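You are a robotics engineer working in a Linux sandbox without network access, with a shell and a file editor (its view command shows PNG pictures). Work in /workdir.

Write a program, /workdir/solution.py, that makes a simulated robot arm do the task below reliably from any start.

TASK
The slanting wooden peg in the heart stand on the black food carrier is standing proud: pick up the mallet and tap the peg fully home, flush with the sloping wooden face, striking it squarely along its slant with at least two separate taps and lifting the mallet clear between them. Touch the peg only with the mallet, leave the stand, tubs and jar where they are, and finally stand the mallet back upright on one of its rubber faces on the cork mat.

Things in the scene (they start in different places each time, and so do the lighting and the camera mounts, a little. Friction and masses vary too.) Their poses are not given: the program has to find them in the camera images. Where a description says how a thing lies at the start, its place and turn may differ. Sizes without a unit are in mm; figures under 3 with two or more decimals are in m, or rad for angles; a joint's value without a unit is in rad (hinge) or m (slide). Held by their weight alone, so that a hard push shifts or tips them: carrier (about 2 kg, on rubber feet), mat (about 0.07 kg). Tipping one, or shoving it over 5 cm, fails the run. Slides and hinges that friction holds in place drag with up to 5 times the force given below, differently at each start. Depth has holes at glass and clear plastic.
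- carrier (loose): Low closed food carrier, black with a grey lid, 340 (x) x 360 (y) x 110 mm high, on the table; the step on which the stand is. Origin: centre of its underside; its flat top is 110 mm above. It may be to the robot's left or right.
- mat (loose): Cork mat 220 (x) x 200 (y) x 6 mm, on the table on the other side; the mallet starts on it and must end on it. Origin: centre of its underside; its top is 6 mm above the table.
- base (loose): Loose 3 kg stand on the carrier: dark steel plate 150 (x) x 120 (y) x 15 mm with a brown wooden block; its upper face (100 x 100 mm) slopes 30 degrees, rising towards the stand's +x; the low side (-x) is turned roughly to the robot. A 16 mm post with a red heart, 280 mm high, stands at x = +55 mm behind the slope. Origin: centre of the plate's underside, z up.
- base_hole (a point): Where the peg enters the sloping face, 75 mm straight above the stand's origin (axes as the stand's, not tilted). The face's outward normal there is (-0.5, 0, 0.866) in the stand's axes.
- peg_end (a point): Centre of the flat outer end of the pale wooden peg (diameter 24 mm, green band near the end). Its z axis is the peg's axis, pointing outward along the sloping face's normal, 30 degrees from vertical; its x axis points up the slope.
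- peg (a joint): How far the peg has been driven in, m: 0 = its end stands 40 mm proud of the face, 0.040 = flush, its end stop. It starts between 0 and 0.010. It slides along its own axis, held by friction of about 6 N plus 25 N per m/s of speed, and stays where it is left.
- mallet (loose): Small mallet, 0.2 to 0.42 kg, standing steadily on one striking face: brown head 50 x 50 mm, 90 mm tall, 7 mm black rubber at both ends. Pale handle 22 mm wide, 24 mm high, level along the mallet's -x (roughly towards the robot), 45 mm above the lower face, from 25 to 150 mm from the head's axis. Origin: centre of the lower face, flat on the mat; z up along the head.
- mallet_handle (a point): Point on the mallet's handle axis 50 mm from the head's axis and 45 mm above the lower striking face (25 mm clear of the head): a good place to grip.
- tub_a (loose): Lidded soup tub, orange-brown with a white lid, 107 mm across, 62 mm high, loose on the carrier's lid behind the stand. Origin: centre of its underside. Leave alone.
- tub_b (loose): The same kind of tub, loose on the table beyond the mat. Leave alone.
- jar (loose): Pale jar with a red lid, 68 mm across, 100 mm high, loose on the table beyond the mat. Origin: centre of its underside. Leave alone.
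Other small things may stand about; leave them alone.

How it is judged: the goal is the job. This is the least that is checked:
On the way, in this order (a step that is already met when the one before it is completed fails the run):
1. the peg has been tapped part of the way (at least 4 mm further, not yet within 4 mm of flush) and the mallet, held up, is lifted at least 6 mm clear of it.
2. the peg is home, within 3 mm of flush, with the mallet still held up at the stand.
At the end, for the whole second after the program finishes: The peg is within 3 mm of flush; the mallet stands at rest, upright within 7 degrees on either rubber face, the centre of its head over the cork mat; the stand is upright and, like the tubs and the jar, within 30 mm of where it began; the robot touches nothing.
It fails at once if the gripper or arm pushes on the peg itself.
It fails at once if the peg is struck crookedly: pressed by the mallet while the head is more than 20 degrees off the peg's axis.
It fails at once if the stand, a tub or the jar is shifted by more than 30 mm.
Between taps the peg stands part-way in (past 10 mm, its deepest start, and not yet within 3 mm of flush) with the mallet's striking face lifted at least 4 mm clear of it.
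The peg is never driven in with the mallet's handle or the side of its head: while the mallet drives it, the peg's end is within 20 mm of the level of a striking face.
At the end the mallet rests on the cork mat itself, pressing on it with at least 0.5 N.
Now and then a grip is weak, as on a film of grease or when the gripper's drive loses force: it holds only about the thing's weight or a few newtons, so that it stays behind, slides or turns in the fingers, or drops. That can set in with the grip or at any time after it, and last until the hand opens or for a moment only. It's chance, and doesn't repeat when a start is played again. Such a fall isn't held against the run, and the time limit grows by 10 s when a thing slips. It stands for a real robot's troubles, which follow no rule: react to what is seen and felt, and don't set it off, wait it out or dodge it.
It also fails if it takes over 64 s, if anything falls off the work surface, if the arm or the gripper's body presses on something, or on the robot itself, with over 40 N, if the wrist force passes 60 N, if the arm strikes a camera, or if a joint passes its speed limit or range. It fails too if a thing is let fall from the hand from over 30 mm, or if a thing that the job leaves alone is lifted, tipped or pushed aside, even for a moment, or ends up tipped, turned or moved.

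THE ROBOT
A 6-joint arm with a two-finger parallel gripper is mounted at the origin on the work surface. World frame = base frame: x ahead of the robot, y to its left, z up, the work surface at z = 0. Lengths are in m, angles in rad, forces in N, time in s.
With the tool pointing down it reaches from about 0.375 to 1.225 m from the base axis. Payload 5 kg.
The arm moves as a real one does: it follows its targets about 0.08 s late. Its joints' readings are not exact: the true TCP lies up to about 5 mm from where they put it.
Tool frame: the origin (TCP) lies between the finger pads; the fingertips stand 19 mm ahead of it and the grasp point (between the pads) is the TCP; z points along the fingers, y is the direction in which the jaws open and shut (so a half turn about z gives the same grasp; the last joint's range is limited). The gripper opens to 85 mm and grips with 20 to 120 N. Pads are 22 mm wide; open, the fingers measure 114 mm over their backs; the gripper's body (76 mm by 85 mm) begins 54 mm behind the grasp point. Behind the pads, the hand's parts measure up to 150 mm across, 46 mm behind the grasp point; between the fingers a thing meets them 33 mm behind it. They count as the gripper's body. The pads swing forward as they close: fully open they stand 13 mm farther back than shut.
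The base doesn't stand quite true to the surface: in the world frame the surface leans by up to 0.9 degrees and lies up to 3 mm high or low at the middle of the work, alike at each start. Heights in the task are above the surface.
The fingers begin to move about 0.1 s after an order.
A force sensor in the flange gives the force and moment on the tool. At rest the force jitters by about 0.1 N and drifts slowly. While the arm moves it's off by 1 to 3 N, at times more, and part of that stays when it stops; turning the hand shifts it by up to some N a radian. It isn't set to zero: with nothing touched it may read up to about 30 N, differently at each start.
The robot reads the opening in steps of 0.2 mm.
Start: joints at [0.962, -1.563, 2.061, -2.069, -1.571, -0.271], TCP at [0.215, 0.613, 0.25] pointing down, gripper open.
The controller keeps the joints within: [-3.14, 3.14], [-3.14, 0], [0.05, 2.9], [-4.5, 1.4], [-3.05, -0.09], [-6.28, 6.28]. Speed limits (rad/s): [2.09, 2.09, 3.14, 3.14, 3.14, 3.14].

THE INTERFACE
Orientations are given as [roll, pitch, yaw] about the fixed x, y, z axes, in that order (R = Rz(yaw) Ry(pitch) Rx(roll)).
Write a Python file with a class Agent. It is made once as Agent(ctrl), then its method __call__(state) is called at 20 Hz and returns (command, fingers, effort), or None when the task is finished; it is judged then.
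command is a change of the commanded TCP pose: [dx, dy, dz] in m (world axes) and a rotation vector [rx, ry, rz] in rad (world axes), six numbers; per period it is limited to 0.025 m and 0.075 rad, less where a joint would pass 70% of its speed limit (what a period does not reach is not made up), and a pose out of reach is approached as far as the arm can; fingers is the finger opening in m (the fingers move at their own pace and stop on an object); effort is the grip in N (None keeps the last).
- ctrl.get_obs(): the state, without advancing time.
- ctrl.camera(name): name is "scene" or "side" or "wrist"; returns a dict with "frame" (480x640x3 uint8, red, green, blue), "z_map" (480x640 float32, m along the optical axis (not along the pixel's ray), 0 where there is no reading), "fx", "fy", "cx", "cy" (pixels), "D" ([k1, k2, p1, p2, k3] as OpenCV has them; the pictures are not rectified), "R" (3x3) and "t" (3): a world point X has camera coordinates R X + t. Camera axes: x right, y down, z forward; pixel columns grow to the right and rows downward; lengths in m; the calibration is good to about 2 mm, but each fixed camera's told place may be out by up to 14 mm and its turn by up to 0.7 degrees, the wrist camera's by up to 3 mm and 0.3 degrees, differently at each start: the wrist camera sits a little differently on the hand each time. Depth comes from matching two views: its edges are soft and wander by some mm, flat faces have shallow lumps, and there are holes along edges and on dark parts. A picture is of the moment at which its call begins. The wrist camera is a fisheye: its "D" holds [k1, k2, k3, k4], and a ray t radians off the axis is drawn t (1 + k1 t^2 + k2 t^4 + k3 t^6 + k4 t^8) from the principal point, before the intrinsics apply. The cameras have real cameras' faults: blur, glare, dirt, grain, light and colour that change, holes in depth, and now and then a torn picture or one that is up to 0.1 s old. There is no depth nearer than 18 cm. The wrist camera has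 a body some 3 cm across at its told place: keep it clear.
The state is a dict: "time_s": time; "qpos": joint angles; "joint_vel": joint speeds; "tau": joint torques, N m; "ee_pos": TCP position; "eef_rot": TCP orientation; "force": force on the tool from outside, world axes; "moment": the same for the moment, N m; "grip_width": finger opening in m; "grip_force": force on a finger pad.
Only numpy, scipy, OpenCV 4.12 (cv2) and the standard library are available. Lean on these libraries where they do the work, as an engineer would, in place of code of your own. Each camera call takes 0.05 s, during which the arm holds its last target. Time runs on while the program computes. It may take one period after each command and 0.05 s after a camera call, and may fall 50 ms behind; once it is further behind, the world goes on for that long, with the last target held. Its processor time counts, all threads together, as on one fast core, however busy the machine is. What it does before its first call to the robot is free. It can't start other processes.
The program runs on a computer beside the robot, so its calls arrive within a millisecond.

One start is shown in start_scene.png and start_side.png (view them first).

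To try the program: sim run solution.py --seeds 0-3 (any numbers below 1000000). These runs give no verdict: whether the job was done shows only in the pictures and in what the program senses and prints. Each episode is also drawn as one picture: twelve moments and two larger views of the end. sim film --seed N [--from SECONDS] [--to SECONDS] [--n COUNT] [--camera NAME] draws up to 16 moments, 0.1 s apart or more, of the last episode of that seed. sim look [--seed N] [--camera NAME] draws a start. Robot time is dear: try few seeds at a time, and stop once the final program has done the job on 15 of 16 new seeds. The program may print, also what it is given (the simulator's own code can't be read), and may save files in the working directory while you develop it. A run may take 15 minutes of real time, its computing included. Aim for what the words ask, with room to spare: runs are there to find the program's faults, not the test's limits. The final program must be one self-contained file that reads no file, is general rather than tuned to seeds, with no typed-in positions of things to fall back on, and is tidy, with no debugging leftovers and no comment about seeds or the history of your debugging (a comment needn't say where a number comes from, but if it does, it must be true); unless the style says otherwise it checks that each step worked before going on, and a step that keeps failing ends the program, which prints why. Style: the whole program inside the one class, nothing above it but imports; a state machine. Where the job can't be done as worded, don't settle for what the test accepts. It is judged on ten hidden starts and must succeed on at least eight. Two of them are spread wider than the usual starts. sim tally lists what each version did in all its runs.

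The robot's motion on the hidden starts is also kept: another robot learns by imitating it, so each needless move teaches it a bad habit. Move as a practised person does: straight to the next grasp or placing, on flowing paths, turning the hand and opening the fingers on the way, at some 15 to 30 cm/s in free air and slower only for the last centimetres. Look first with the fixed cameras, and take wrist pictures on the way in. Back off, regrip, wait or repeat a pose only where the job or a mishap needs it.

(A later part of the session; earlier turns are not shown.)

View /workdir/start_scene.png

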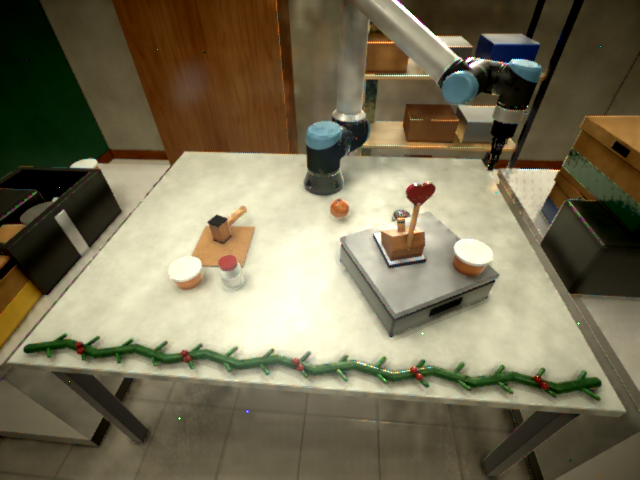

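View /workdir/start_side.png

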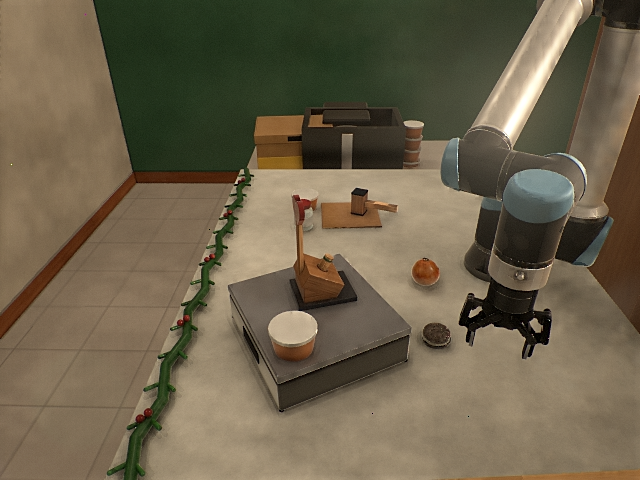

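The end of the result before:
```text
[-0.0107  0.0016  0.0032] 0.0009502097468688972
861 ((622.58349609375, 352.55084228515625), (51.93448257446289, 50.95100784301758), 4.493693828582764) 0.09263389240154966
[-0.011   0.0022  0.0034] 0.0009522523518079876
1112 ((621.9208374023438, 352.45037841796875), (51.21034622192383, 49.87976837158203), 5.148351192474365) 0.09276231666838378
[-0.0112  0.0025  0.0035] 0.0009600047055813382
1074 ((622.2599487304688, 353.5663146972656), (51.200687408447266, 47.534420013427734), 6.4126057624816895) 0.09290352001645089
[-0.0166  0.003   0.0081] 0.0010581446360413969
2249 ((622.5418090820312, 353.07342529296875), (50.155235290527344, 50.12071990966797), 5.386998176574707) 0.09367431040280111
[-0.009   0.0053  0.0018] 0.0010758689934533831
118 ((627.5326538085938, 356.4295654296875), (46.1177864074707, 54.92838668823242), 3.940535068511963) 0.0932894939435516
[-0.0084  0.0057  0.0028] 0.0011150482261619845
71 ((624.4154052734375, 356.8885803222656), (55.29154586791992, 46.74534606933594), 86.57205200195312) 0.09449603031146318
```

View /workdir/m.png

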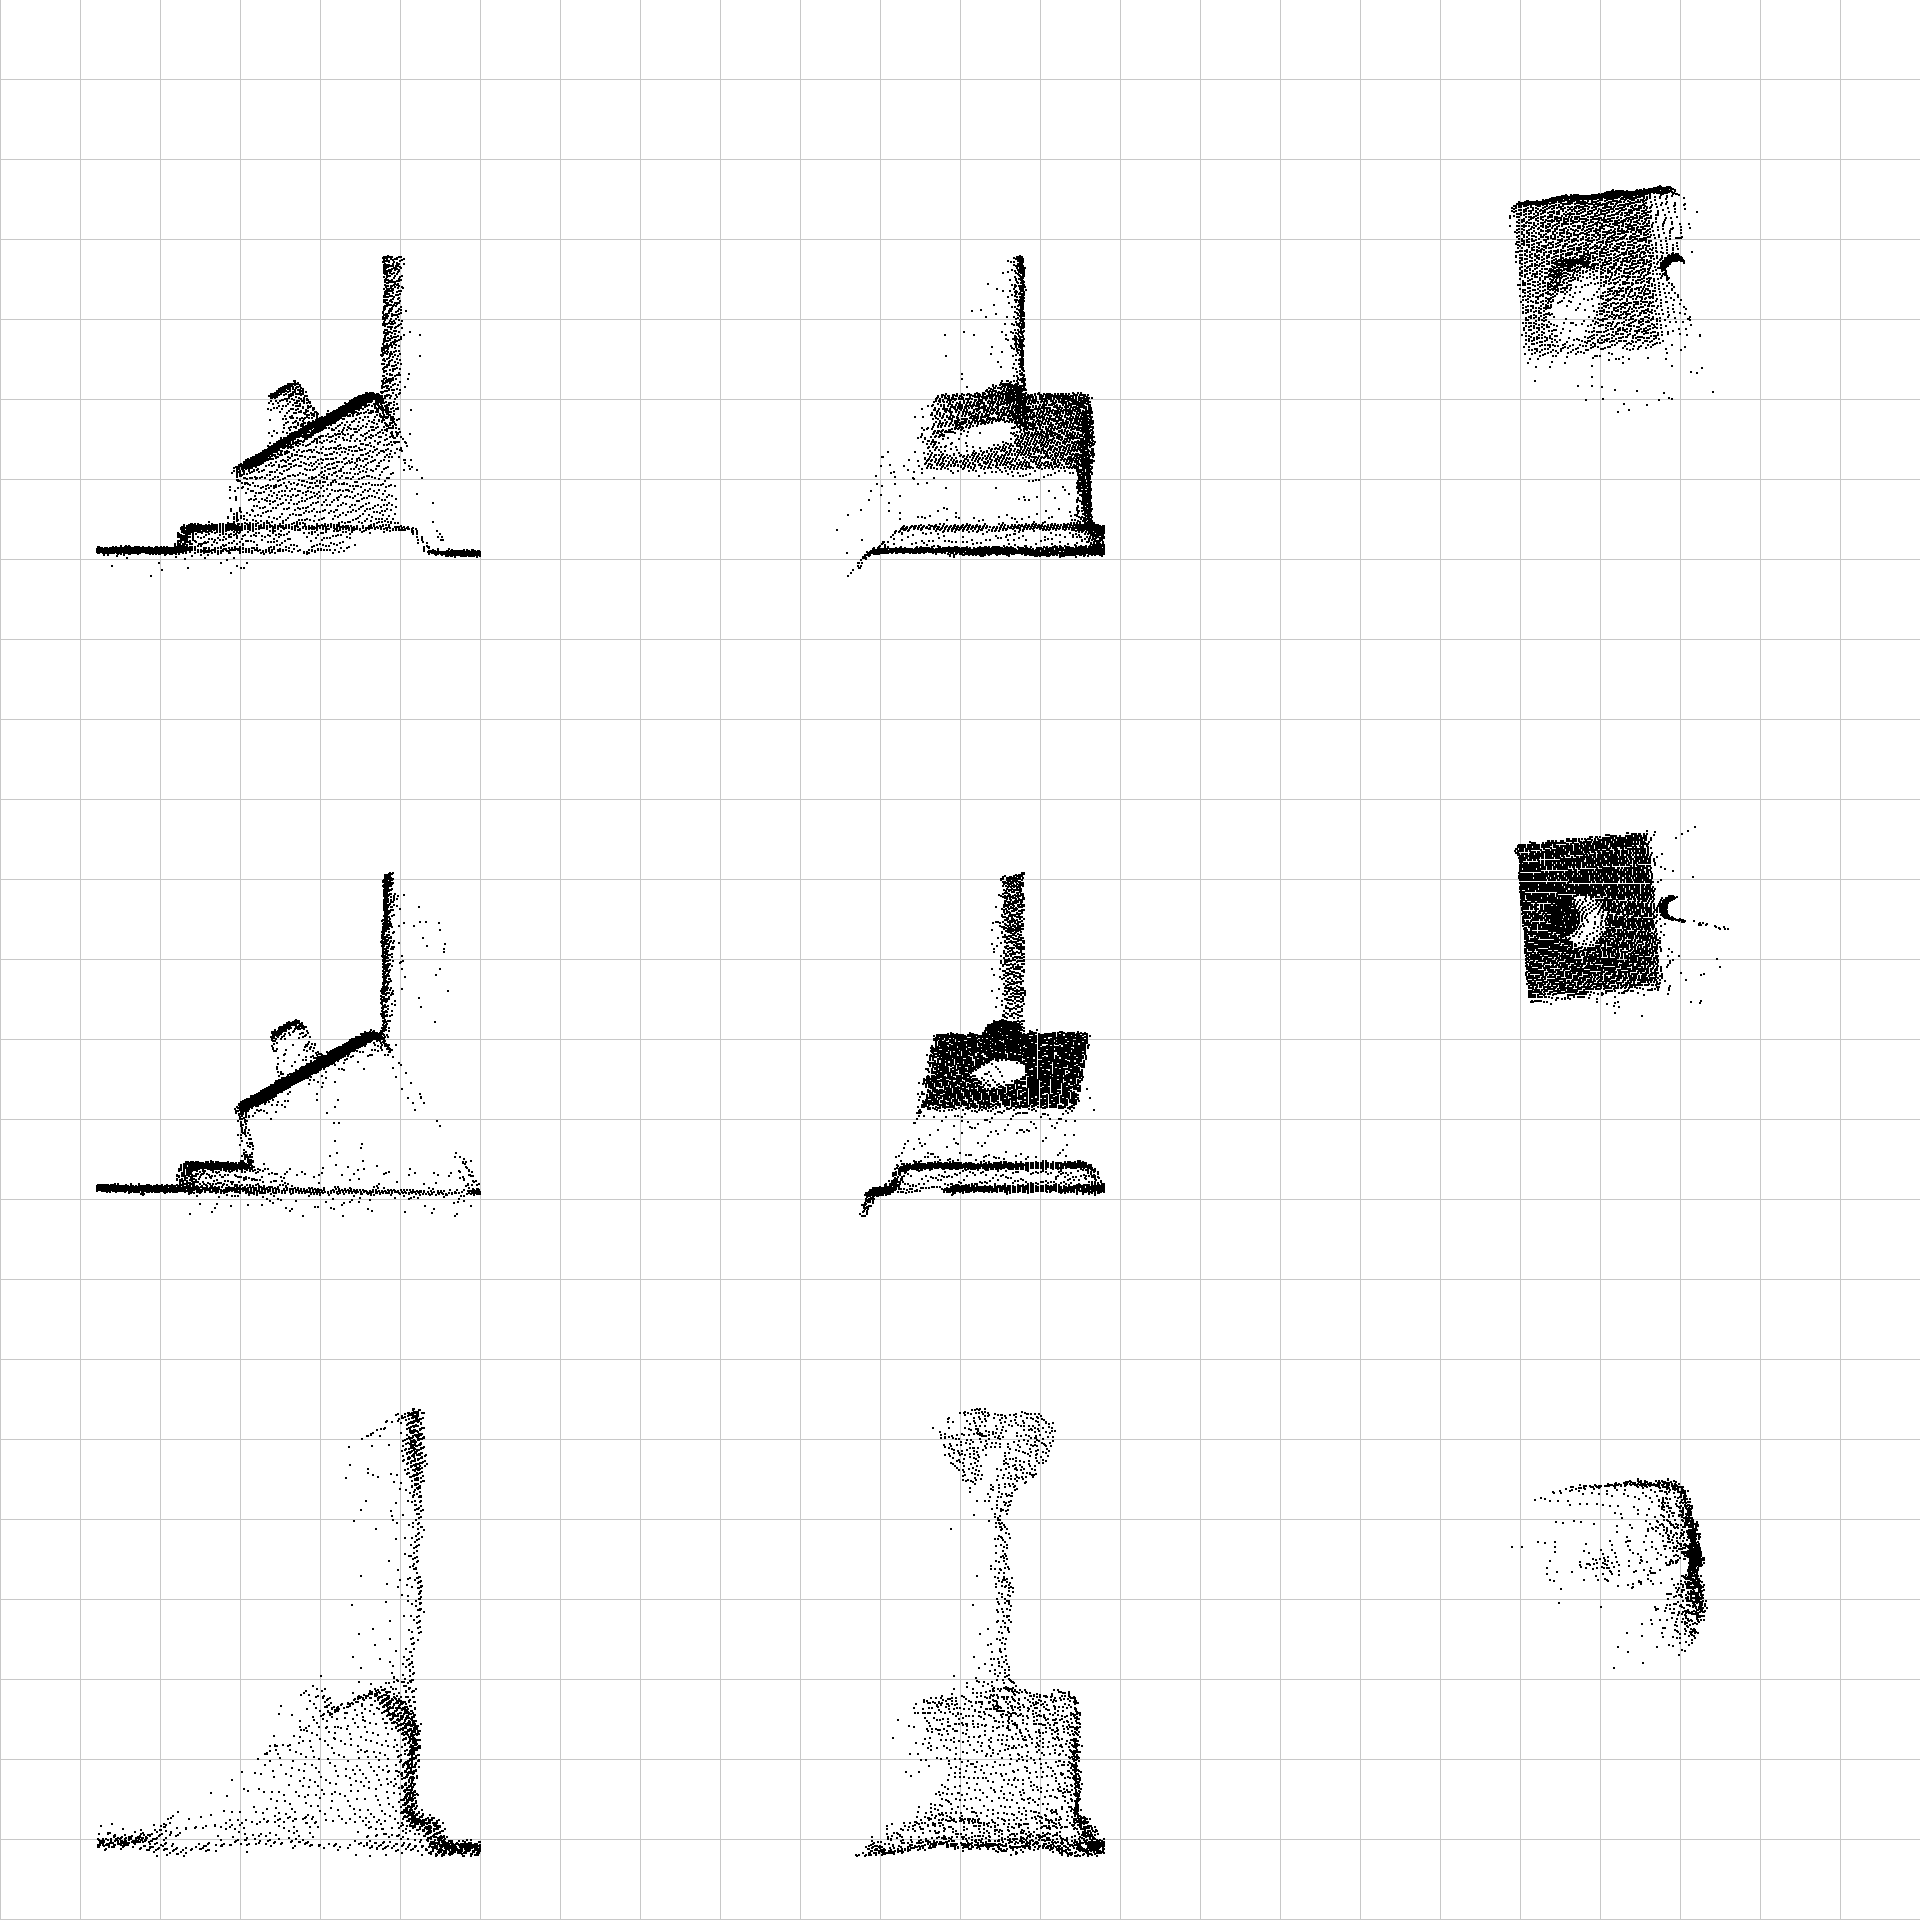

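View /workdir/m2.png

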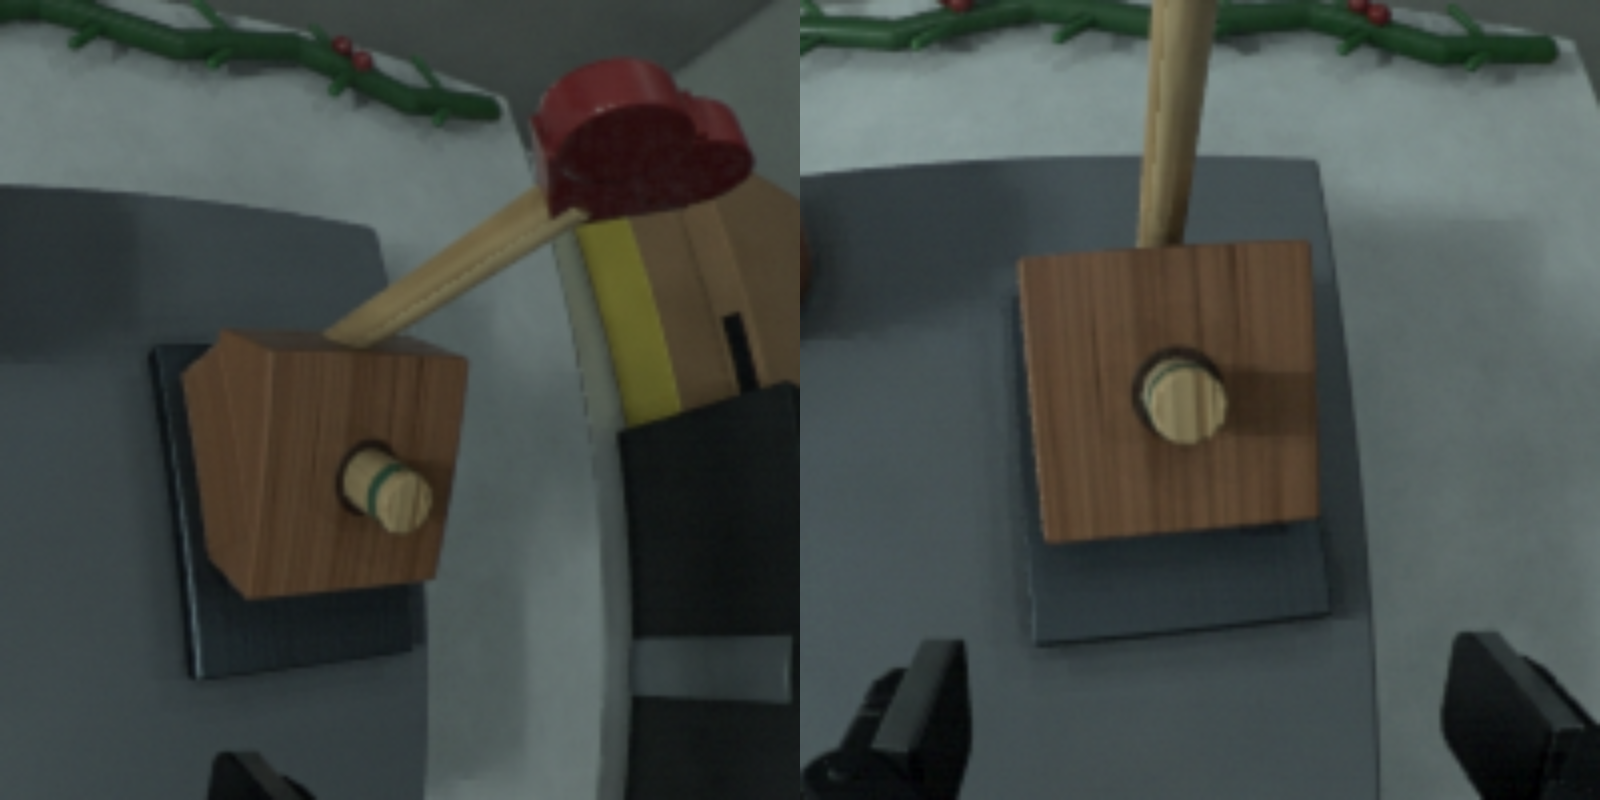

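```bash
cd /workdir; cat > per.py <<'E'
import numpy as np, cv2
from scipy.optimize import least_squares
from scipy.spatial.transform import Rotation
class Per:
    SLOPE=np.radians(30)
    def __init__(s): s.rays={}
    def cloud(self, name, pic, step):
        if name not in self.rays:
            K = np.array([[pic["fx"], 0, pic["cx"]], [0, pic["fy"], pic["cy"]], [0, 0, 1]])
            uv = np.mgrid[0:480:step, 0:640:step][::-1].transpose(1, 2, 0).astype(float)
            lens = cv2.fisheye if name == "wrist" else cv2
            xy = lens.undistortPoints(uv.reshape(-1, 1, 2), K, np.array(pic["D"])).reshape(uv.shape)
            self.rays[name] = np.dstack([xy, np.ones(xy.shape[:2])]).astype(np.float32)
        rays=self.rays[name]
        z = pic["z_map"][::step, ::step]
        P=rays*z[...,None]
        n=np.cross(np.gradient(P,axis=0),np.gradient(P,axis=1))
        facing=np.abs((n*P).sum(-1))>.25*np.linalg.norm(n,axis=-1)*np.linalg.norm(P,axis=-1)
        ok=(z>0)&facing
        return (P[ok]-pic['t'])@pic['R']
    @staticmethod
    def level(P):
        Q=P[(np.abs(P[:,2])<.04)&(np.hypot(P[:,0],P[:,1])<1.0)&(P[:,0]>.15)&(abs(P[:,1])<.7)][::7]
        A=np.c_[Q[:,:2],np.ones(len(Q))];k=np.ones(len(Q),bool)
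        for t in(.015,.008,.005,.005):
            w=np.linalg.lstsq(A[k],Q[k,2],rcond=None)[0];k=abs(Q[:,2]-A@w)<t
        return w
    @staticmethod
    def box(Q,c,h):
        d=np.abs(Q-c)-h
        return np.linalg.norm(np.maximum(d,0),axis=-1)+np.minimum(d.max(-1),0)
    def mallet_gap(s,Q):
        return np.minimum(s.box(Q,(0,0,.045),(.025,.025,.045)),s.box(Q,(-.075,0,.045),(.075,.011,.012)))
    def stand_gap(s,Q):
        x,y,z=np.moveaxis(Q,-1,0)
        up=-.5*x+.866*(z-.075)
        block=np.maximum(s.box(Q,(.005,0,.05),(.048,.05,.06)),np.maximum(up,.866*x+.5*(z-.075)-.05))
        post=np.hypot(x-.055,y)-.008
        return np.minimum(block,post)
    @staticmethod
    def local(P,pose):
        c,s=np.cos(pose[3]),np.sin(pose[3])
        return (P-pose[:3])@np.array([[c,-s,0],[s,c,0],[0,0,1]])
    def fit(s,gap,P,pose,scale,n=8):
        P=P[::len(P)//500+1]
        r=least_squares(lambda p:gap(s.local(P,p)),pose,loss='cauchy',f_scale=scale,x_scale=[1,1,1,15],max_nfev=n)
        return r.x,np.mean(abs(r.fun)<1.5*scale)
    def blobs(s,P,res=.008):
        ij=np.floor((P[:,:2]-P[:,:2].min(0))/res).astype(int)
        g=np.zeros(ij.max(0)+1,np.uint8);g[ij[:,0],ij[:,1]]=1
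        n,l=cv2.connectedComponents(cv2.dilate(g,np.ones((2,2),np.uint8)))
        l=l[ij[:,0],ij[:,1]]
        return [P[l==k] for k in range(1,n)]
E
cat > t3.py <<'E'
from per import *
import pickle,time
for sd in range(12):
  d=pickle.load(open(f'data/s{sd}.pkl','rb'))
  for n in['scene','side']:
    s=Per();t=time.time();P=s.cloud(n,d[n][0],1);t1=time.time();w=s.level(P);P[:,2]-=P[:,:2]@w[:2]+w[2]
    r=np.hypot(P[:,0],P[:,1]);P=P[(r>.3)&(r<1.1)&(P[:,0]>.2)&(P[:,2]>.015)&(P[:,2]<.45)&(np.linalg.norm(P[:,:2]-d['state']['ee_pos'][:2],axis=1)>.13)]
    out=[]
    for B in s.blobs(P[(P[:,2]>.3)&(P[:,2]<.4)]):
        if len(B)<15: continue
        post=np.median(B,0);N=P[(np.linalg.norm(P[:,:2]-post[:2],axis=1)<.125)&(P[:,2]>.135)&(P[:,2]<.3)]
        if len(N)<30: continue
        c=[np.r_[post[0]-.055*np.cos(a),post[1]-.055*np.sin(a),.11,a] for a in np.arctan2(post[1],post[0])+np.arange(-1.2,1.21,.1)]
        p=min(c,key=lambda p:np.minimum(abs(s.stand_gap(s.local(N,p))),.012).sum())
        q,f=s.fit(s.stand_gap,N,p,.004);out.append(('S',len(B),len(N),p[3].round(2),q.round(3),f.round(2)))
    for B in s.blobs(P[(P[:,2]>.08)&(P[:,2]<.125)]):
        if len(B)<15 or np.ptp(B[:,:2],axis=0).max()>.11: continue
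        h=np.median(B[B[:,2]>np.percentile(B[:,2],40)],0);N=P[(np.linalg.norm(P[:,:2]-h[:2],axis=1)<.17)&(P[:,2]>.025)]
        c=[np.r_[h[:2],.006,a] for a in np.arange(-3.1,3.1,.1)]
        p=min(c,key=lambda p:np.minimum(abs(s.mallet_gap(s.local(N,p))),.012).sum())
        N=N[s.mallet_gap(s.local(N,p))<.025]
        q,f=s.fit(s.mallet_gap,N,p,.004);L=s.local(N,q);k=abs(s.mallet_gap(L))<.006
        out.append(('M',len(B),len(N),q.round(3),f.round(2),len(set((L[k&(L[:,0]<-.035),0]//.01)))))
    print(sd,n,round(t1-t,3),round(time.time()-t1,3))
    for o in out: print('    ',*o)
E
OMP_NUM_THREADS=1 python3 t3.py
```

```text
0 scene 0.063 0.105
     S 2073 2544 1.65 [0.324 0.896 0.189 1.629] 0.37
     S 289 1338 0.33 [0.481 0.234 0.113 0.465] 0.54
     M 20 261 [ 0.445 -0.949  0.004 -0.113] 0.68 11
     M 148 602 [ 0.489 -0.174  0.005  2.999] 0.69 5
     M 165 603 [ 0.65  -0.057  0.008  1.785] 0.63 6
0 side 0.065 0.052
     S 123 2007 0.68 [0.482 0.234 0.114 0.451] 0.57
     M 42 292 [ 0.498 -0.174  0.004 -0.608] 0.78 12
     M 74 209 [ 0.65  -0.043  0.007  1.555] 0.61 6
1 scene 0.056 0.104
     S 2510 2815 1.53 [0.345 0.898 0.194 1.633] 0.37
     S 289 962 0.09 [ 0.551 -0.429  0.109  0.045] 0.92
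     M 41 107 [ 0.186 -1.068  0.013 -1.845] 0.42 2
     M 19 358 [ 0.237 -0.931  0.009 -3.12 ] 0.56 12
     M 199 746 [0.635 0.347 0.007 2.424] 0.61 5
     M 276 856 [0.773 0.385 0.01  1.492] 0.63 7
1 side 0.053 0.072
     M 28 27 [ 0.653 -0.432  0.05   0.654] 0.78 3
     M 177 819 [0.625 0.35  0.002 0.09 ] 0.97 12
     M 292 907 [0.757 0.393 0.01  1.368] 0.68 6
2 scene 0.051 0.081
     S 1732 2372 1.57 [0.317 0.908 0.191 1.671] 0.39
     S 366 987 0.19 [0.593 0.183 0.111 0.192] 0.74
     M 127 945 [ 0.673 -0.12   0.005  2.533] 0.51 9
     M 250 893 [ 0.793 -0.065  0.008  1.612] 0.64 9
Traceback (most recent call last):
  File "/workdir/t3.py", line 9, in <module>
    for B in s.blobs(P[(P[:,2]>.3)&(P[:,2]<.4)]):
             ~~~~~~~^^^^^^^^^^^^^^^^^^^^^^^^^^^^
  File "/workdir/per.py", line 49, in blobs
    ij=np.floor((P[:,:2]-P[:,:2].min(0))/res).astype(int)
                         ~~~~~~~~~~~^^^
ValueError: zero-size array to reduction operation minimum which has no identity
```

```bash
cd /workdir; cat > t3.py <<'E'
from per import *
import pickle,time,vis
for sd in range(12):
  d=pickle.load(open(f'data/s{sd}.pkl','rb'))
  for n in['scene','side']:
    s=Per();t=time.time();pic=d[n][0];P=vis.cloud(pic)[pic['z_map']>0];C=pic['frame'][pic['z_map']>0];t1=time.time();w=s.level(P);P[:,2]-=P[:,:2]@w[:2]+w[2]
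    r=np.hypot(P[:,0],P[:,1]);k=(r>.3)&(r<1.1)&(P[:,0]>.2)&(P[:,2]>.015)&(P[:,2]<.45)&(np.linalg.norm(P[:,:2]-d['state']['ee_pos'][:2],axis=1)>.13)
    P=np.c_[P,C][k]
    F=s.cloud(n,pic,1);F[:,2]-=F[:,:2]@w[:2]+w[2]
    out=[]
    H=P[(P[:,2]>.3)&(P[:,2]<.42)]
    for B in s.blobs(H) if len(H) else []:
        if len(B)<15 or np.ptp(B[:,:2],axis=0).max()>.15: continue
        post=np.median(B,0);N=F[(np.linalg.norm(F[:,:2]-post[:2],axis=1)<.125)&(F[:,2]>.135)&(F[:,2]<.3)]
        if len(N)<30: continue
        c=[np.r_[post[0]-.055*np.cos(a),post[1]-.055*np.sin(a),.11,a] for a in np.arctan2(post[1],post[0])+np.arange(-1.2,1.21,.1)]
        p=min(c,key=lambda p:np.minimum(abs(s.stand_gap(s.local(N,p))),.012).sum())
        N=N[s.stand_gap(s.local(N,p))<.02]
        q,f=s.fit(s.stand_gap,N,p,.004);out.append(('S',len(B),len(N),p[3].round(2),q.round(3),f.round(2)))
    for B in s.blobs(P[(P[:,2]>.08)&(P[:,2]<.125)]):
        if len(B)<15 or np.ptp(B[:,:2],axis=0).max()>.11: continue
        h=np.median(B[B[:,2]>np.percentile(B[:,2],40)],0);N=P[(np.linalg.norm(P[:,:2]-h[:2],axis=1)<.17)&(P[:,2]>.04)&(P[:,2]<.072),:3]
        def cover(a):
            L=s.local(N,np.r_[h[:2],0,a]);k=(abs(L[:,1])<.014)&(L[:,0]<-.04)&(L[:,0]>-.15)
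            wide=(abs(abs(L[:,1])-.04)<.012)&(L[:,0]<-.06)&(L[:,0]>-.15)
            return len(set(L[k,0]//.005))-len(set(L[wide,0]//.005))+k.sum()*.002
        A=np.arctan2(h[1],h[0])+np.arange(-1.5,1.5,.05);sc=[cover(a) for a in A]
        out.append(('M',len(B),h.round(3).tolist(),A[np.argmax(sc)].round(2),round(max(sc),1)))
    print(sd,n,round(time.time()-t1,3))
    for o in out: print('    ',*o)
E
OMP_NUM_THREADS=1 python3 t3.py
```

```text
0 scene 0.127
     S 387 817 0.34 [0.48  0.232 0.113 0.494] 0.91
     M 15 [0.21, -1.023, 0.11, 0.0, 0.0, 0.0] -2.27 5.1
     M 28 [0.224, 0.942, 0.12, 166.0, 106.0, 64.0] 2.44 9.0
     M 37 [0.414, -1.01, 0.123, 59.5, 60.0, 44.0] -2.43 3.2
     M 173 [0.495, -0.171, 0.094, 100.0, 93.5, 79.0] -0.43 22.3
     M 223 [0.648, -0.048, 0.1, 255.0, 233.0, 214.0] -0.72 2.0
0 side 0.099
     S 262 1235 0.56 [0.481 0.233 0.112 0.461] 0.92
     M 128 [0.645, -0.029, 0.096, 149.0, 41.0, 39.0] 0.35 8.0
1 scene 0.101
     S 449 958 0.09 [ 0.551 -0.429  0.108  0.059] 0.93
     M 62 [0.208, -1.053, 0.118, 0.0, 0.0, 0.0] -1.68 2.1
     M 30 [0.221, 0.944, 0.12, 61.5, 33.5, 9.0] 2.44 8.0
     M 246 [0.638, 0.349, 0.098, 36.0, 34.0, 30.0] 0.05 19.2
     M 347 [0.771, 0.388, 0.101, 163.0, 78.0, 72.0] 0.47 6.1
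1 side 0.086
     M 249 [0.625, 0.354, 0.092, 36.0, 36.0, 34.0] 0.22 22.4
     M 382 [0.76, 0.396, 0.101, 141.0, 42.0, 41.0] 1.48 9.3
2 scene 0.101
     S 469 827 0.19 [0.594 0.181 0.11  0.195] 0.89
     M 21 [0.214, -1.015, 0.113, 0.0, 0.0, 0.0] -2.31 1.1
     M 29 [0.216, 0.956, 0.117, 68.0, 36.0, 0.0] 2.4 8.0
     M 31 [0.413, -1.013, 0.123, 62.0, 55.5, 43.0] -0.78 2.1
     M 180 [0.674, -0.117, 0.093, 11.0, 9.0, 1.0] 0.08 20.2
     M 320 [0.785, -0.06, 0.1, 188.0, 61.0, 46.0] 0.17 9.1
2 side 0.083
     M 26 [0.68, -0.098, 0.091, 56.0, 33.0, 21.0] 0.36 16.1
     M 152 [0.802, -0.041, 0.099, 139.0, 50.0, 49.0] 1.3 7.2
3 scene 0.107
     S 435 623 0.5 [ 0.517 -0.265  0.103  0.47 ] 0.93
     M 70 [0.208, -1.054, 0.115, 0.0, 0.0, 0.0] -1.63 1.1
     M 33 [0.216, 0.942, 0.12, 80.5, 44.0, 14.5] 2.45 4.0
     M 207 [0.609, 0.302, 0.097, 11.5, 9.0, 5.0] -0.69 19.2
     M 304 [0.742, 0.371, 0.099, 156.0, 39.0, 33.0] 0.41 4.1
3 side 0.097
     S 112 506 0.6 [ 0.512 -0.262  0.102  0.56 ] 0.92
     M 262 [0.603, 0.317, 0.098, 18.0, 13.0, 6.0] -0.47 20.4
     M 331 [0.746, 0.376, 0.097, 125.0, 33.0, 25.0] 1.67 6.3
4 scene 0.109
     S 403 1020 -0.52 [ 0.596  0.078  0.11  -0.65 ] 0.89
     M 48 [0.206, -1.027, 0.119, 0.0, 0.0, 0.0] -1.52 0.0
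     M 21 [0.467, 0.05, 0.112, 223.5, 213.0, 206.0] -1.09 1.0
     M 204 [0.605, -0.258, 0.095, 43.0, 40.0, 37.0] 0.2 20.2
     M 279 [0.73, -0.236, 0.1, 181.0, 47.0, 43.0] -0.01 8.1
4 side 0.094
     S 210 899 -0.63 [ 0.603  0.076  0.113 -0.693] 0.93
     M 55 [0.608, -0.255, 0.089, 40.0, 21.0, 23.0] 0.3 19.2
     M 146 [0.73, -0.232, 0.097, 144.0, 31.0, 20.0] 0.14 6.1
5 scene 0.098
     S 374 690 -0.01 [ 0.51  -0.249  0.109 -0.015] 0.9
     M 49 [0.206, -1.062, 0.117, 0.0, 0.0, 0.0] -1.68 1.1
     M 21 [0.212, 0.931, 0.121, 74.0, 38.0, 0.0] 2.5 6.0
     M 168 [0.627, 0.277, 0.097, 0.0, 0.0, 0.0] -0.03 20.2
     M 304 [0.759, 0.268, 0.099, 184.0, 100.0, 83.0] 0.09 5.1
5 side 0.091
     M 227 [0.62, 0.309, 0.096, 28.0, 26.0, 24.0] 0.21 22.3
     M 271 [0.753, 0.291, 0.096, 196.0, 72.0, 69.0] -0.18 8.3
6 scene 0.096
     S 520 774 -0.32 [ 0.61   0.285  0.107 -0.357] 0.92
     M 16 [0.211, 0.947, 0.118, 89.0, 52.0, 15.0] 2.4 4.0
     M 189 [0.582, -0.167, 0.1, 55.0, 46.0, 40.0] 0.02 21.2
     M 285 [0.748, -0.07, 0.1, 196.0, 94.0, 81.0] -0.09 3.0
6 side 0.1
     S 288 1393 -0.19 [ 0.612  0.296  0.113 -0.328] 0.96
     M 92 [0.567, -0.15, 0.091, 80.0, 65.0, 46.0] 0.09 20.3
     M 92 [0.741, -0.049, 0.099, 125.0, 41.0, 32.0] 1.18 7.0
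7 scene 0.101
     S 170 751 -0.74 [ 0.452 -0.192  0.11  -0.995] 0.95
     M 16 [0.205, -1.016, 0.107, 0.0, 0.0, 0.0] -2.32 1.1
     M 45 [0.215, 0.951, 0.122, 62.0, 33.0, 5.0] 2.5 8.0
     M 136 [0.494, 0.217, 0.094, 23.0, 17.0, 12.0] -0.04 15.1
     M 225 [0.616, 0.26, 0.097, 97.0, 15.0, 12.0] 0.4 3.1
7 side 0.104
     S 180 685 -0.95 [ 0.47  -0.206  0.111 -0.887] 0.86
     M 199 [0.491, 0.218, 0.098, 43.0, 40.0, 29.0] 0.12 19.4
     M 58 [0.558, -0.931, 0.103, 44.0, 46.0, 39.0] 0.02 12.2
     M 286 [0.614, 0.262, 0.096, 155.0, 52.0, 43.0] 0.15 8.3
8 scene 0.098
     S 441 708 0.16 [0.49  0.194 0.103 0.2  ] 0.89
     M 33 [0.21, -1.047, 0.12, 0.0, 0.0, 0.0] -1.62 2.0
     M 54 [0.228, 0.938, 0.12, 162.0, 109.0, 64.0] 2.48 6.0
     M 140 [0.478, -0.287, 0.096, 71.5, 61.0, 48.0] 0.16 17.1
     M 212 [0.669, -0.213, 0.098, 255.0, 124.0, 115.0] -0.56 1.0
8 side 0.101
     S 107 1025 0.37 [0.466 0.178 0.112 0.21 ] 0.96
     M 98 [0.457, -0.289, 0.096, 52.0, 52.0, 50.0] 0.39 20.2
     M 138 [0.64, -0.218, 0.095, 170.0, 48.0, 43.0] -0.23 1.0
9 scene 0.09
     S 386 733 -0.13 [ 0.463 -0.297  0.108 -0.078] 0.93
     M 180 [0.544, 0.306, 0.095, 65.0, 52.0, 37.0] -0.44 19.2
     M 323 [0.745, 0.373, 0.101, 199.0, 135.0, 116.0] -0.19 4.0
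9 side 0.078
     M 287 [0.558, 0.318, 0.096, 14.0, 13.0, 13.0] -0.33 21.7
     M 29 [0.578, -0.924, 0.1, 26.0, 26.0, 25.0] -0.01 15.2
     M 361 [0.749, 0.385, 0.101, 71.0, 19.0, 18.0] 1.73 4.3
10 scene 0.095
     S 549 746 -0.11 [ 0.629  0.208  0.109 -0.065] 0.97
     M 44 [0.203, -1.043, 0.117, 0.0, 0.0, 0.0] -1.78 0.1
     M 42 [0.218, 0.962, 0.118, 93.0, 59.0, 21.0] 2.45 2.0
     M 156 [0.495, -0.37, 0.096, 43.0, 37.0, 31.0] -0.19 22.2
     M 235 [0.635, -0.257, 0.102, 169.0, 62.0, 55.0] 0.02 4.0
10 side 0.095
     S 38 1054 0.22 [ 0.629  0.215  0.111 -0.002] 0.96
     M 73 [0.495, -0.362, 0.098, 54.0, 52.0, 52.0] -0.03 18.2
     M 141 [0.629, -0.249, 0.095, 135.0, 50.0, 47.0] -1.88 0.0
11 scene 0.099
     S 541 825 -0.33 [ 0.588  0.265  0.108 -0.367] 0.93
     M 24 [0.211, 0.935, 0.122, 57.0, 25.0, 1.0] 2.45 10.0
     M 120 [0.432, -0.19, 0.097, 3.0, 0.0, 0.0] 0.69 19.1
     M 214 [0.62, -0.117, 0.101, 146.0, 34.0, 27.0] -0.09 5.0
11 side 0.097
     S 217 1303 -0.32 [ 0.614  0.281  0.108 -0.334] 0.94
     M 147 [0.451, -0.164, 0.094, 42.5, 46.0, 50.0] 0.75 18.2
     M 154 [0.641, -0.091, 0.096, 149.0, 43.0, 39.0] -0.94 3.0
```

```bash
cd /workdir; cat > solution.py <<'E'
import cv2
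import numpy as np
from scipy.optimize import least_squares
from scipy.spatial.transform import Rotation


class Agent:
    DT = 0.05
    UP = np.array([0.0, 0.0, 1.0])
    SLOPE = np.radians(30)
    GRIP_ALONG = 0.048
    SPEED = 0.28
    ACCEL = 0.7

    def __init__(self, ctrl):
        self.ctrl = ctrl
        self.rays = {}
        self.state = "survey"
        self.action = None
        self.pos = self.rot = None
        self.fingers, self.effort = 0.085, 120.0
        self.last_picture = -1.0
        self.seen = {"mallet": [], "stand": []}

    def __call__(self, state):
        self.obs = state
        if self.pos is None:
            self.pos = np.array(state["ee_pos"])
            self.rot = Rotation.from_euler("xyz", state["eef_rot"])
        while self.state:
            if self.action is None:
                self.action = getattr(self, self.state)()
            try:
                pos, rot = next(self.action)
            except StopIteration as end:
                self.state, self.action = end.value, None
                continue
            step = self.limit(pos - self.pos, 0.024)
            turn = self.limit((rot * self.rot.inv()).as_rotvec(), 0.07)
            self.pos, self.rot = self.pos + step, Rotation.from_rotvec(turn) * self.rot
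            return np.r_[step, turn], self.fingers, self.effort
        return None

    def survey(self):
        for name in ("scene", "side", "scene", "side"):
            P, solid = self.cloud(name, 1)
            self.table = self.level(P)
            P[:, 2] -= self.floor(P)
            self.stand, self.mallet = self.find_stand(P, solid), self.find_mallet(P)
            if self.stand is not None and self.mallet is not None:
                print("coarse", self.stand.round(3), self.mallet.round(3))
                return "reach"
            yield self.pos, self.rot

    def grip_pose(self):
        rot = self.hand(self.mallet[3])
        return self.mallet[:3] + rot.apply([-self.GRIP_ALONG, 0, -0.045]), rot

    def normal(self):
        return -self.hand(self.stand[3], self.SLOPE).apply(self.UP)

    def strike_pose(self, gap):
        rot = self.hand(self.stand[3], self.SLOPE)
        return self.stand[:3] + 0.075 * self.UP + rot.apply([-self.GRIP_ALONG + 0.003, 0, -0.045 - gap]), rot

    def reach(self):
        grip, rot = self.grip_pose()
        over = grip + rot.apply([-0.02, 0, -0.20])
        self.fingers = 0.06
        yield from self.travel(self.route(self.pos, over) + [grip + 0.07 * self.UP], self.grip_pose, self.watch_mallet, 0.13)
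        self.home = self.mallet.copy()
        return "grasp"

    def grasp(self):
        self.fingers = 0.0
        for _ in range(12):
            yield self.pos, self.rot
        return "carry"

    def carry(self):
        self.proud = 0.04
        goal = lambda: self.strike_pose(0.058)
        end = goal()[0]
        a, b = np.r_[self.pos[:2], 0.30], np.r_[end[:2] + 0.02 * self.normal()[:2], 0.31]
        yield from self.travel([a] + self.route(a, b), goal, self.watch_stand, 0.04, 0.08)
        return "tap"

    def tap(self):
        print("stand", self.stand.round(4), self.proud)
        for k in (2, 1, 0):
            gap = self.proud * k / 3 - (0.001 if k == 0 else 0)
            yield from self.stroke(self.strike_pose(gap)[0], 0.55, True)
            yield from self.stroke(self.strike_pose(gap + 0.022)[0], 0.35, False)
            self.picture("wrist")
        return "bring_back"

    def stroke(self, end, time, guard):
        start, n, f0 = self.pos, round(time / self.DT), self.obs["force"]
        for i in range(1, n + 1):
            if guard and np.linalg.norm(self.obs["force"] - f0) > 42:
                print("guard")
                return
            yield start + (end - start) * (1 - np.cos(np.pi * i / n)) / 2, self.rot
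        if guard:
            yield self.pos, self.rot
            yield self.pos, self.rot

    def bring_back(self):
        self.seen["stand"] = []
        end = self.grip_pose()[0]
        a = self.strike_pose(0.11)[0]
        b = np.r_[end[:2], 0.29]
        yield from self.travel([a] + self.route(a, b), self.grip_pose, self.watch_stand, 0.12, 0.05)
        for _ in range(3):
            yield self.pos, self.rot
        self.fingers = 0.06
        for _ in range(8):
            yield self.pos, self.rot
        p, r = self.pos + 0.10 * self.UP, self.rot
        yield from self.travel([], lambda: (p, r))
        self.picture("wrist")

    # motion
    @staticmethod
    def limit(v, most):
        return v * min(1.0, most / max(np.linalg.norm(v), 1e-12))

    @staticmethod
    def hand(yaw, tilt=0.0):
        return Rotation.from_euler("ZYX", [yaw, -tilt, np.pi])

    def route(self, a, b):
        post = self.stand[:2] + 0.055 * np.array([np.cos(self.stand[3]), np.sin(self.stand[3])])
        u = np.linspace(0, 1, 30)[:, None]
        side = np.array([a[1] - b[1], b[0] - a[0], 0.0])
        side /= max(np.linalg.norm(side), 1e-9)
        line = a + (b - a) * u
        def cost(bow):
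            path = line + side * bow * 4 * u * (1 - u)
            near = np.linalg.norm(path[:, :2] - post, axis=1)
            radius = np.linalg.norm(path[:, :2], axis=1)
            return abs(bow) + 10 * (max(0, min(0.19, near[0], near[-1]) - near.min()) + max(0, min(0.385, radius[0], radius[-1]) - radius.min()))
        bow = min(np.linspace(-0.2, 0.2, 41), key=cost)
        via = (a + b) / 2 + side * bow * 1.3
        via[2] = max(via[2], 0.29)
        return [via, b]

    def travel(self, vias, goal, watch=None, settle=0.0, straight=0.0):
        end, end_rot = goal()
        pts = np.array([self.pos, *vias, end])
        for _ in range(4):
            d = np.diff(pts, axis=0)
            cut = d * np.minimum(0.25, 0.06 / np.maximum(np.linalg.norm(d, axis=1, keepdims=True), 1e-9))
            pts = np.vstack([pts[:1], np.stack([pts[:-1] + cut, pts[1:] - cut], 1).reshape(-1, 3), pts[-1:]])
        s = np.r_[0, np.cumsum(np.linalg.norm(np.diff(pts, axis=0), axis=1))]
        length, start_rot = s[-1], self.rot
        turn = (end_rot * start_rot.inv()).as_rotvec()
        span = max(length - settle - straight, 1e-3)
        top = min(self.SPEED, span * 0.75 / max(np.linalg.norm(turn), 1e-6))
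        done, speed, shift, clock = 0.0, 0.0, np.zeros(6), self.obs["time_s"] - self.DT
        while True:
            if watch:
                watch()
            now = self.ctrl.get_obs()["time_s"]
            dt, clock = min(now - clock, 0.085), now
            left = length - done
            speed = min(top, speed + self.ACCEL * dt, np.sqrt(self.ACCEL * 0.7 * left) + 0.005)
            done = min(length, done + speed * dt)
            new, new_rot = goal()
            error = np.r_[new - end, (new_rot * end_rot.inv()).as_rotvec()] - shift
            shift += np.r_[self.limit(0.35 * error[:3], 0.004), self.limit(0.35 * error[3:], 0.02)]
            u = np.clip((done - straight) / span, 0, 1)
            u = u * u * (3 - 2 * u)
            pos = np.array([np.interp(done, s, c) for c in pts.T]) + shift[:3] * u
            yield pos, Rotation.from_rotvec(shift[3:] * u) * Rotation.from_rotvec(turn * u) * start_rot
            if done >= length and np.linalg.norm(error[:3]) < 0.0005 and np.linalg.norm(error[3:]) < 0.005:
                return

    # sight
    def picture(self, name):
        return self.ctrl.camera(name)

    def cloud(self, name, step):
        pic = self.picture(name)
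        if name not in self.rays:
            K = np.array([[pic["fx"], 0, pic["cx"]], [0, pic["fy"], pic["cy"]], [0, 0, 1]])
            uv = np.mgrid[0:480:step, 0:640:step][::-1].transpose(1, 2, 0).astype(float)
            lens = cv2.fisheye if name == "wrist" else cv2
            xy = lens.undistortPoints(uv.reshape(-1, 1, 2), K, np.array(pic["D"])).reshape(uv.shape)
            self.rays[name] = np.dstack([xy, np.ones(xy.shape[:2])]).astype(np.float32)
        z = pic["z_map"][::step, ::step]
        C = self.rays[name] * z[..., None]
        n = np.cross(np.gradient(C, axis=0), np.gradient(C, axis=1))
        dot = lambda a, b: np.einsum("ijk,ijk->ij", a, b)
        solid = dot(n, C) ** 2 > 0.06 * dot(n, n) * dot(C, C)
        P = (C[z > 0] - pic["t"]) @ pic["R"]
        r = np.hypot(P[:, 0], P[:, 1])
        keep = (r > 0.22) & (r < 1.1) & (P[:, 0] > 0.15) & (np.abs(P[:, 1]) < 0.8) & (np.abs(P[:, 2] - 0.2) < 0.25)
        return P[keep], solid[z > 0][keep]

    @staticmethod
    def level(P):
        Q = P[np.abs(P[:, 2]) < 0.04]
        Q = Q[::len(Q) // 3000 + 1]
        A, on = np.c_[Q[:, :2], np.ones(len(Q))], np.ones(len(Q), bool)
        for band in (0.015, 0.008, 0.005, 0.004, 0.004):
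            plane = np.linalg.lstsq(A[on], Q[on, 2], rcond=None)[0]
            on = np.abs(Q[:, 2] - A @ plane) < band
        return plane

    def floor(self, P):
        return P[..., :2] @ self.table[:2] + self.table[2]

    @staticmethod
    def blobs(P):
        if not len(P):
            return []
        ij = ((P[:, :2] - P[:, :2].min(0)) / 0.008).astype(int)
        grid = np.zeros(ij.max(0) + 1, np.uint8)
        grid[ij[:, 0], ij[:, 1]] = 1
        count, labels = cv2.connectedComponents(cv2.dilate(grid, np.ones((2, 2), np.uint8)))
        labels = labels[ij[:, 0], ij[:, 1]]
        return [P[labels == k] for k in np.flatnonzero(np.bincount(labels) >= 15)]

    @staticmethod
    def local(P, pose):
        c, s = np.cos(pose[3]), np.sin(pose[3])
        return (P - pose[:3]) @ np.array([[c, -s, 0], [s, c, 0], [0, 0, 1]])

    @staticmethod
    def box(Q, centre, half):
        d = np.abs(Q - centre) - half
        return np.linalg.norm(np.maximum(d, 0), axis=-1) + np.minimum(d.max(-1), 0)

    def mallet_gap(self, Q):
        return np.minimum(self.box(Q, (0, 0, 0.045), (0.025, 0.025, 0.045)), self.box(Q, (-0.075, 0, 0.045), (0.075, 0.011, 0.012)))

    def stand_gap(self, Q):
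        x, y, z = Q.T
        along, out = self.on_slope(Q)
        block = np.maximum.reduce([np.abs(x - 0.005) - 0.048, np.abs(y) - 0.05, out, along - 0.05])
        plate = np.maximum.reduce([np.abs(x) - 0.075, np.abs(y) - 0.06, z - 0.015])
        return np.minimum.reduce([block, plate, np.hypot(x - 0.055, y) - 0.008, z])

    def on_slope(self, Q):
        c, s = np.cos(self.SLOPE), np.sin(self.SLOPE)
        return c * Q[:, 0] + s * (Q[:, 2] - 0.075), c * (Q[:, 2] - 0.075) - s * Q[:, 0]

    def fit(self, gap, P, pose, scale):
        P = P[::len(P) // 500 + 1]
        r = least_squares(lambda p: gap(self.local(P, p)), pose, loss="cauchy", f_scale=scale, x_scale=[1, 1, 1, 15], max_nfev=8)
        return r.x, np.mean(np.abs(r.fun) < 1.5 * scale)

    @staticmethod
    def around(P, centre, radius, low, high):
        P = P[(P[:, 2] > low) & (P[:, 2] < high)]
        return P[np.hypot(*(P[:, :2] - centre[:2]).T) < radius]

    def find_stand(self, P, solid):
        best, best_share = None, 0.7
        for B in self.blobs(P[(P[:, 2] > 0.30) & (P[:, 2] < 0.42)]):
            post = np.median(B, axis=0)
            N = self.around(P[solid], post, 0.125, 0.135, 0.30)
            if np.ptp(B[:, :2], axis=0).max() > 0.15 or len(N) < 100:
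                continue
            poses = [np.r_[post[:2] - 0.055 * np.array([np.cos(a), np.sin(a)]), 0.11, a] for a in np.arctan2(post[1], post[0]) + np.arange(-1.3, 1.31, 0.1)]
            pose = min(poses, key=lambda p: np.minimum(np.abs(self.stand_gap(self.local(N, p))), 0.012).sum())
            pose, share = self.fit(self.stand_gap, N[self.stand_gap(self.local(N, pose)) < 0.02], pose, 0.004)
            if share > best_share:
                best, best_share = np.r_[pose[:2], 0.11, pose[3]], share
        return best

    def find_mallet(self, P):
        best, best_cover = None, 12
        for B in self.blobs(P[(P[:, 2] > 0.08) & (P[:, 2] < 0.125)]):
            if np.ptp(B[:, :2], axis=0).max() > 0.11:
                continue
            head = np.median(B[B[:, 2] >= np.percentile(B[:, 2], 40)], axis=0)
            N = self.around(P, head, 0.16, 0.04, 0.072)
            for yaw in np.arctan2(head[1], head[0]) + np.arange(-1.7, 1.7, 0.06):
                pose = np.r_[head[:2], 0.006, yaw]
                x, y, _ = self.local(N, pose).T
                on = (np.abs(y) < 0.014) & (x < -0.04)
                beside = (np.abs(np.abs(y) - 0.04) < 0.012) & (x < -0.06)
                cover = len(set(x[on] // 0.005)) - len(set(x[beside] // 0.005)) + 2 * on.sum() / (len(N) + 1)
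                if cover > best_cover:
                    best, best_cover = pose, cover
        return best

    def due(self, gap=0.25):
        if self.obs["time_s"] - self.last_picture < gap:
            return False
        self.last_picture = self.obs["time_s"]
        return True

    def watch_mallet(self):
        off = np.linalg.norm(self.obs["ee_pos"][:2] - self.grip_pose()[0][:2])
        if off > 0.16 or self.obs["ee_pos"][2] < 0.16 or not self.due():
            return
        P, solid = self.cloud("wrist", 2)
        self.table = self.level(P)
        P[:, 2] -= self.floor(P)
        pose = self.find_mallet(self.around(P, self.mallet, 0.22, 0.02, 0.13))
        if pose is None:
            print("no mallet")
            return
        N = self.around(P[solid], pose, 0.17, 0.02, 0.11)
        pose, share = self.fit(self.mallet_gap, N[self.mallet_gap(self.local(N, pose)) < 0.015], pose, 0.0015)
        pose[2] += self.floor(pose)
        print("mallet", round(self.obs["time_s"], 2), pose.round(4), round(share, 2))
        if share > 0.7:
            self.seen["mallet"].append(pose)
            self.mallet = np.median(self.seen["mallet"][-3:], axis=0)

    def watch_stand(self):
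        off = np.linalg.norm(self.obs["ee_pos"][:2] - self.stand[:2])
        if off > 0.42 or self.obs["ee_pos"][2] < 0.24 or not self.due():
            return
        P, solid = self.cloud("wrist", 2)
        N = self.around(P[solid], self.stand, 0.11, 0.09, 0.30)
        pose = self.stand
        if (N[:, 2] > 0.15).sum() < 60:
            print("no stand")
            return
        for scale in (0.008, 0.0015):
            pose, share = self.fit(self.stand_gap, N[self.stand_gap(self.local(N, pose)) < 5 * scale], pose, scale)
        Q = self.local(self.around(P, pose, 0.07, 0.14, 0.26), pose)
        along, out = self.on_slope(Q)
        face = ((np.abs(out) < 0.003) & (np.abs(along) < 0.05) & (np.abs(Q[:, 1]) < 0.05)).sum()
        peg = out[(np.hypot(along, Q[:, 1]) < 0.009) & (out < 0.05) & (out > -0.01)]
        proud = np.percentile(peg, 70) if len(peg) > 3 else np.nan
        print("stand", round(self.obs["time_s"], 2), round(off, 2), pose.round(4), round(share, 2), face, len(peg), round(proud, 4))
        if share > 0.7 and face > 100 and self.state == "carry":
            self.seen["stand"].append(pose)
            self.stand = np.median(self.seen["stand"][-3:], axis=0)
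            if len(peg) > 3:
                self.proud = proud
E
cat > wrap.py <<'E'

import pickle as _pk, time as _tm
_Base = Agent
class Agent(_Base):
    def __init__(s, ctrl):
        class C:
            def get_obs(_): return ctrl.get_obs()
            def camera(_, n):
                o = ctrl.get_obs(); p = ctrl.camera(n); s._P.append((n, s.state, o, p)); return p
        s._P = []; s._L = []
        _Base.__init__(s, C())
    def __call__(s, st):
        t = _tm.process_time()
        try: r = _Base.__call__(s, st)
        except Exception:
            import traceback; print(traceback.format_exc()); r = None
        s._L.append((s.state, st, s.pos, s.rot.as_matrix(), s.fingers, _tm.process_time() - t, getattr(s,'stand',None)))
        if r is None or (st['time_s'] > 62 and not hasattr(s,'_d')):
            s._d=1; _pk.dump((s._L, s._P), open('data/last.pkl', 'wb'))
        return r
E
cat > go.sh <<'E'
#!/bin/bash
cat solution.py wrap.py ${EXTRA} > dev.py
for s in "$@"; do rm -f data/last.pkl; sim run dev.py --seeds $s; mv data/last.pkl data/r$s.pkl 2>/dev/null; done
E
chmod +x go.sh
cat > lg.py <<'E'
import pickle,sys,numpy as np
from scipy.spatial.transform import Rotation as Ro
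np.set_printoptions(suppress=True,linewidth=200)
L,P=pickle.load(open(f'data/r{sys.argv[1]}.pkl','rb'))
a,b=float(sys.argv[2]),float(sys.argv[3]);k=int(sys.argv[4]) if len(sys.argv)>4 else 1
for n,st,p,R,f,c,S in L[::k]:
    if a<=st['time_s']<=b:
        R=Ro.from_euler('xyz',st['eef_rot']).as_matrix()
        nn=np.array([-.5*np.cos(S[3]),-.5*np.sin(S[3]),.866]);g=lambda x:1000*((x-S[:3]-[0,0,.075])@nn-.045)
        print(f"{st['time_s']:.2f} {str(n)[:8]:8} {st['ee_pos'].round(4)} gap {g(st['ee_pos']):6.1f} cmd {g(p):6.1f} F{(R.T@(st['force']-L[0][1]['force'])).round(1)} M{(R.T@st['moment']).round(2)} w{st['grip_width']*1000:.1f} g{st['grip_force']:.0f} cpu{c*1000:.0f}")
E
./go.sh 1; python3 lg.py 1 0 60
```

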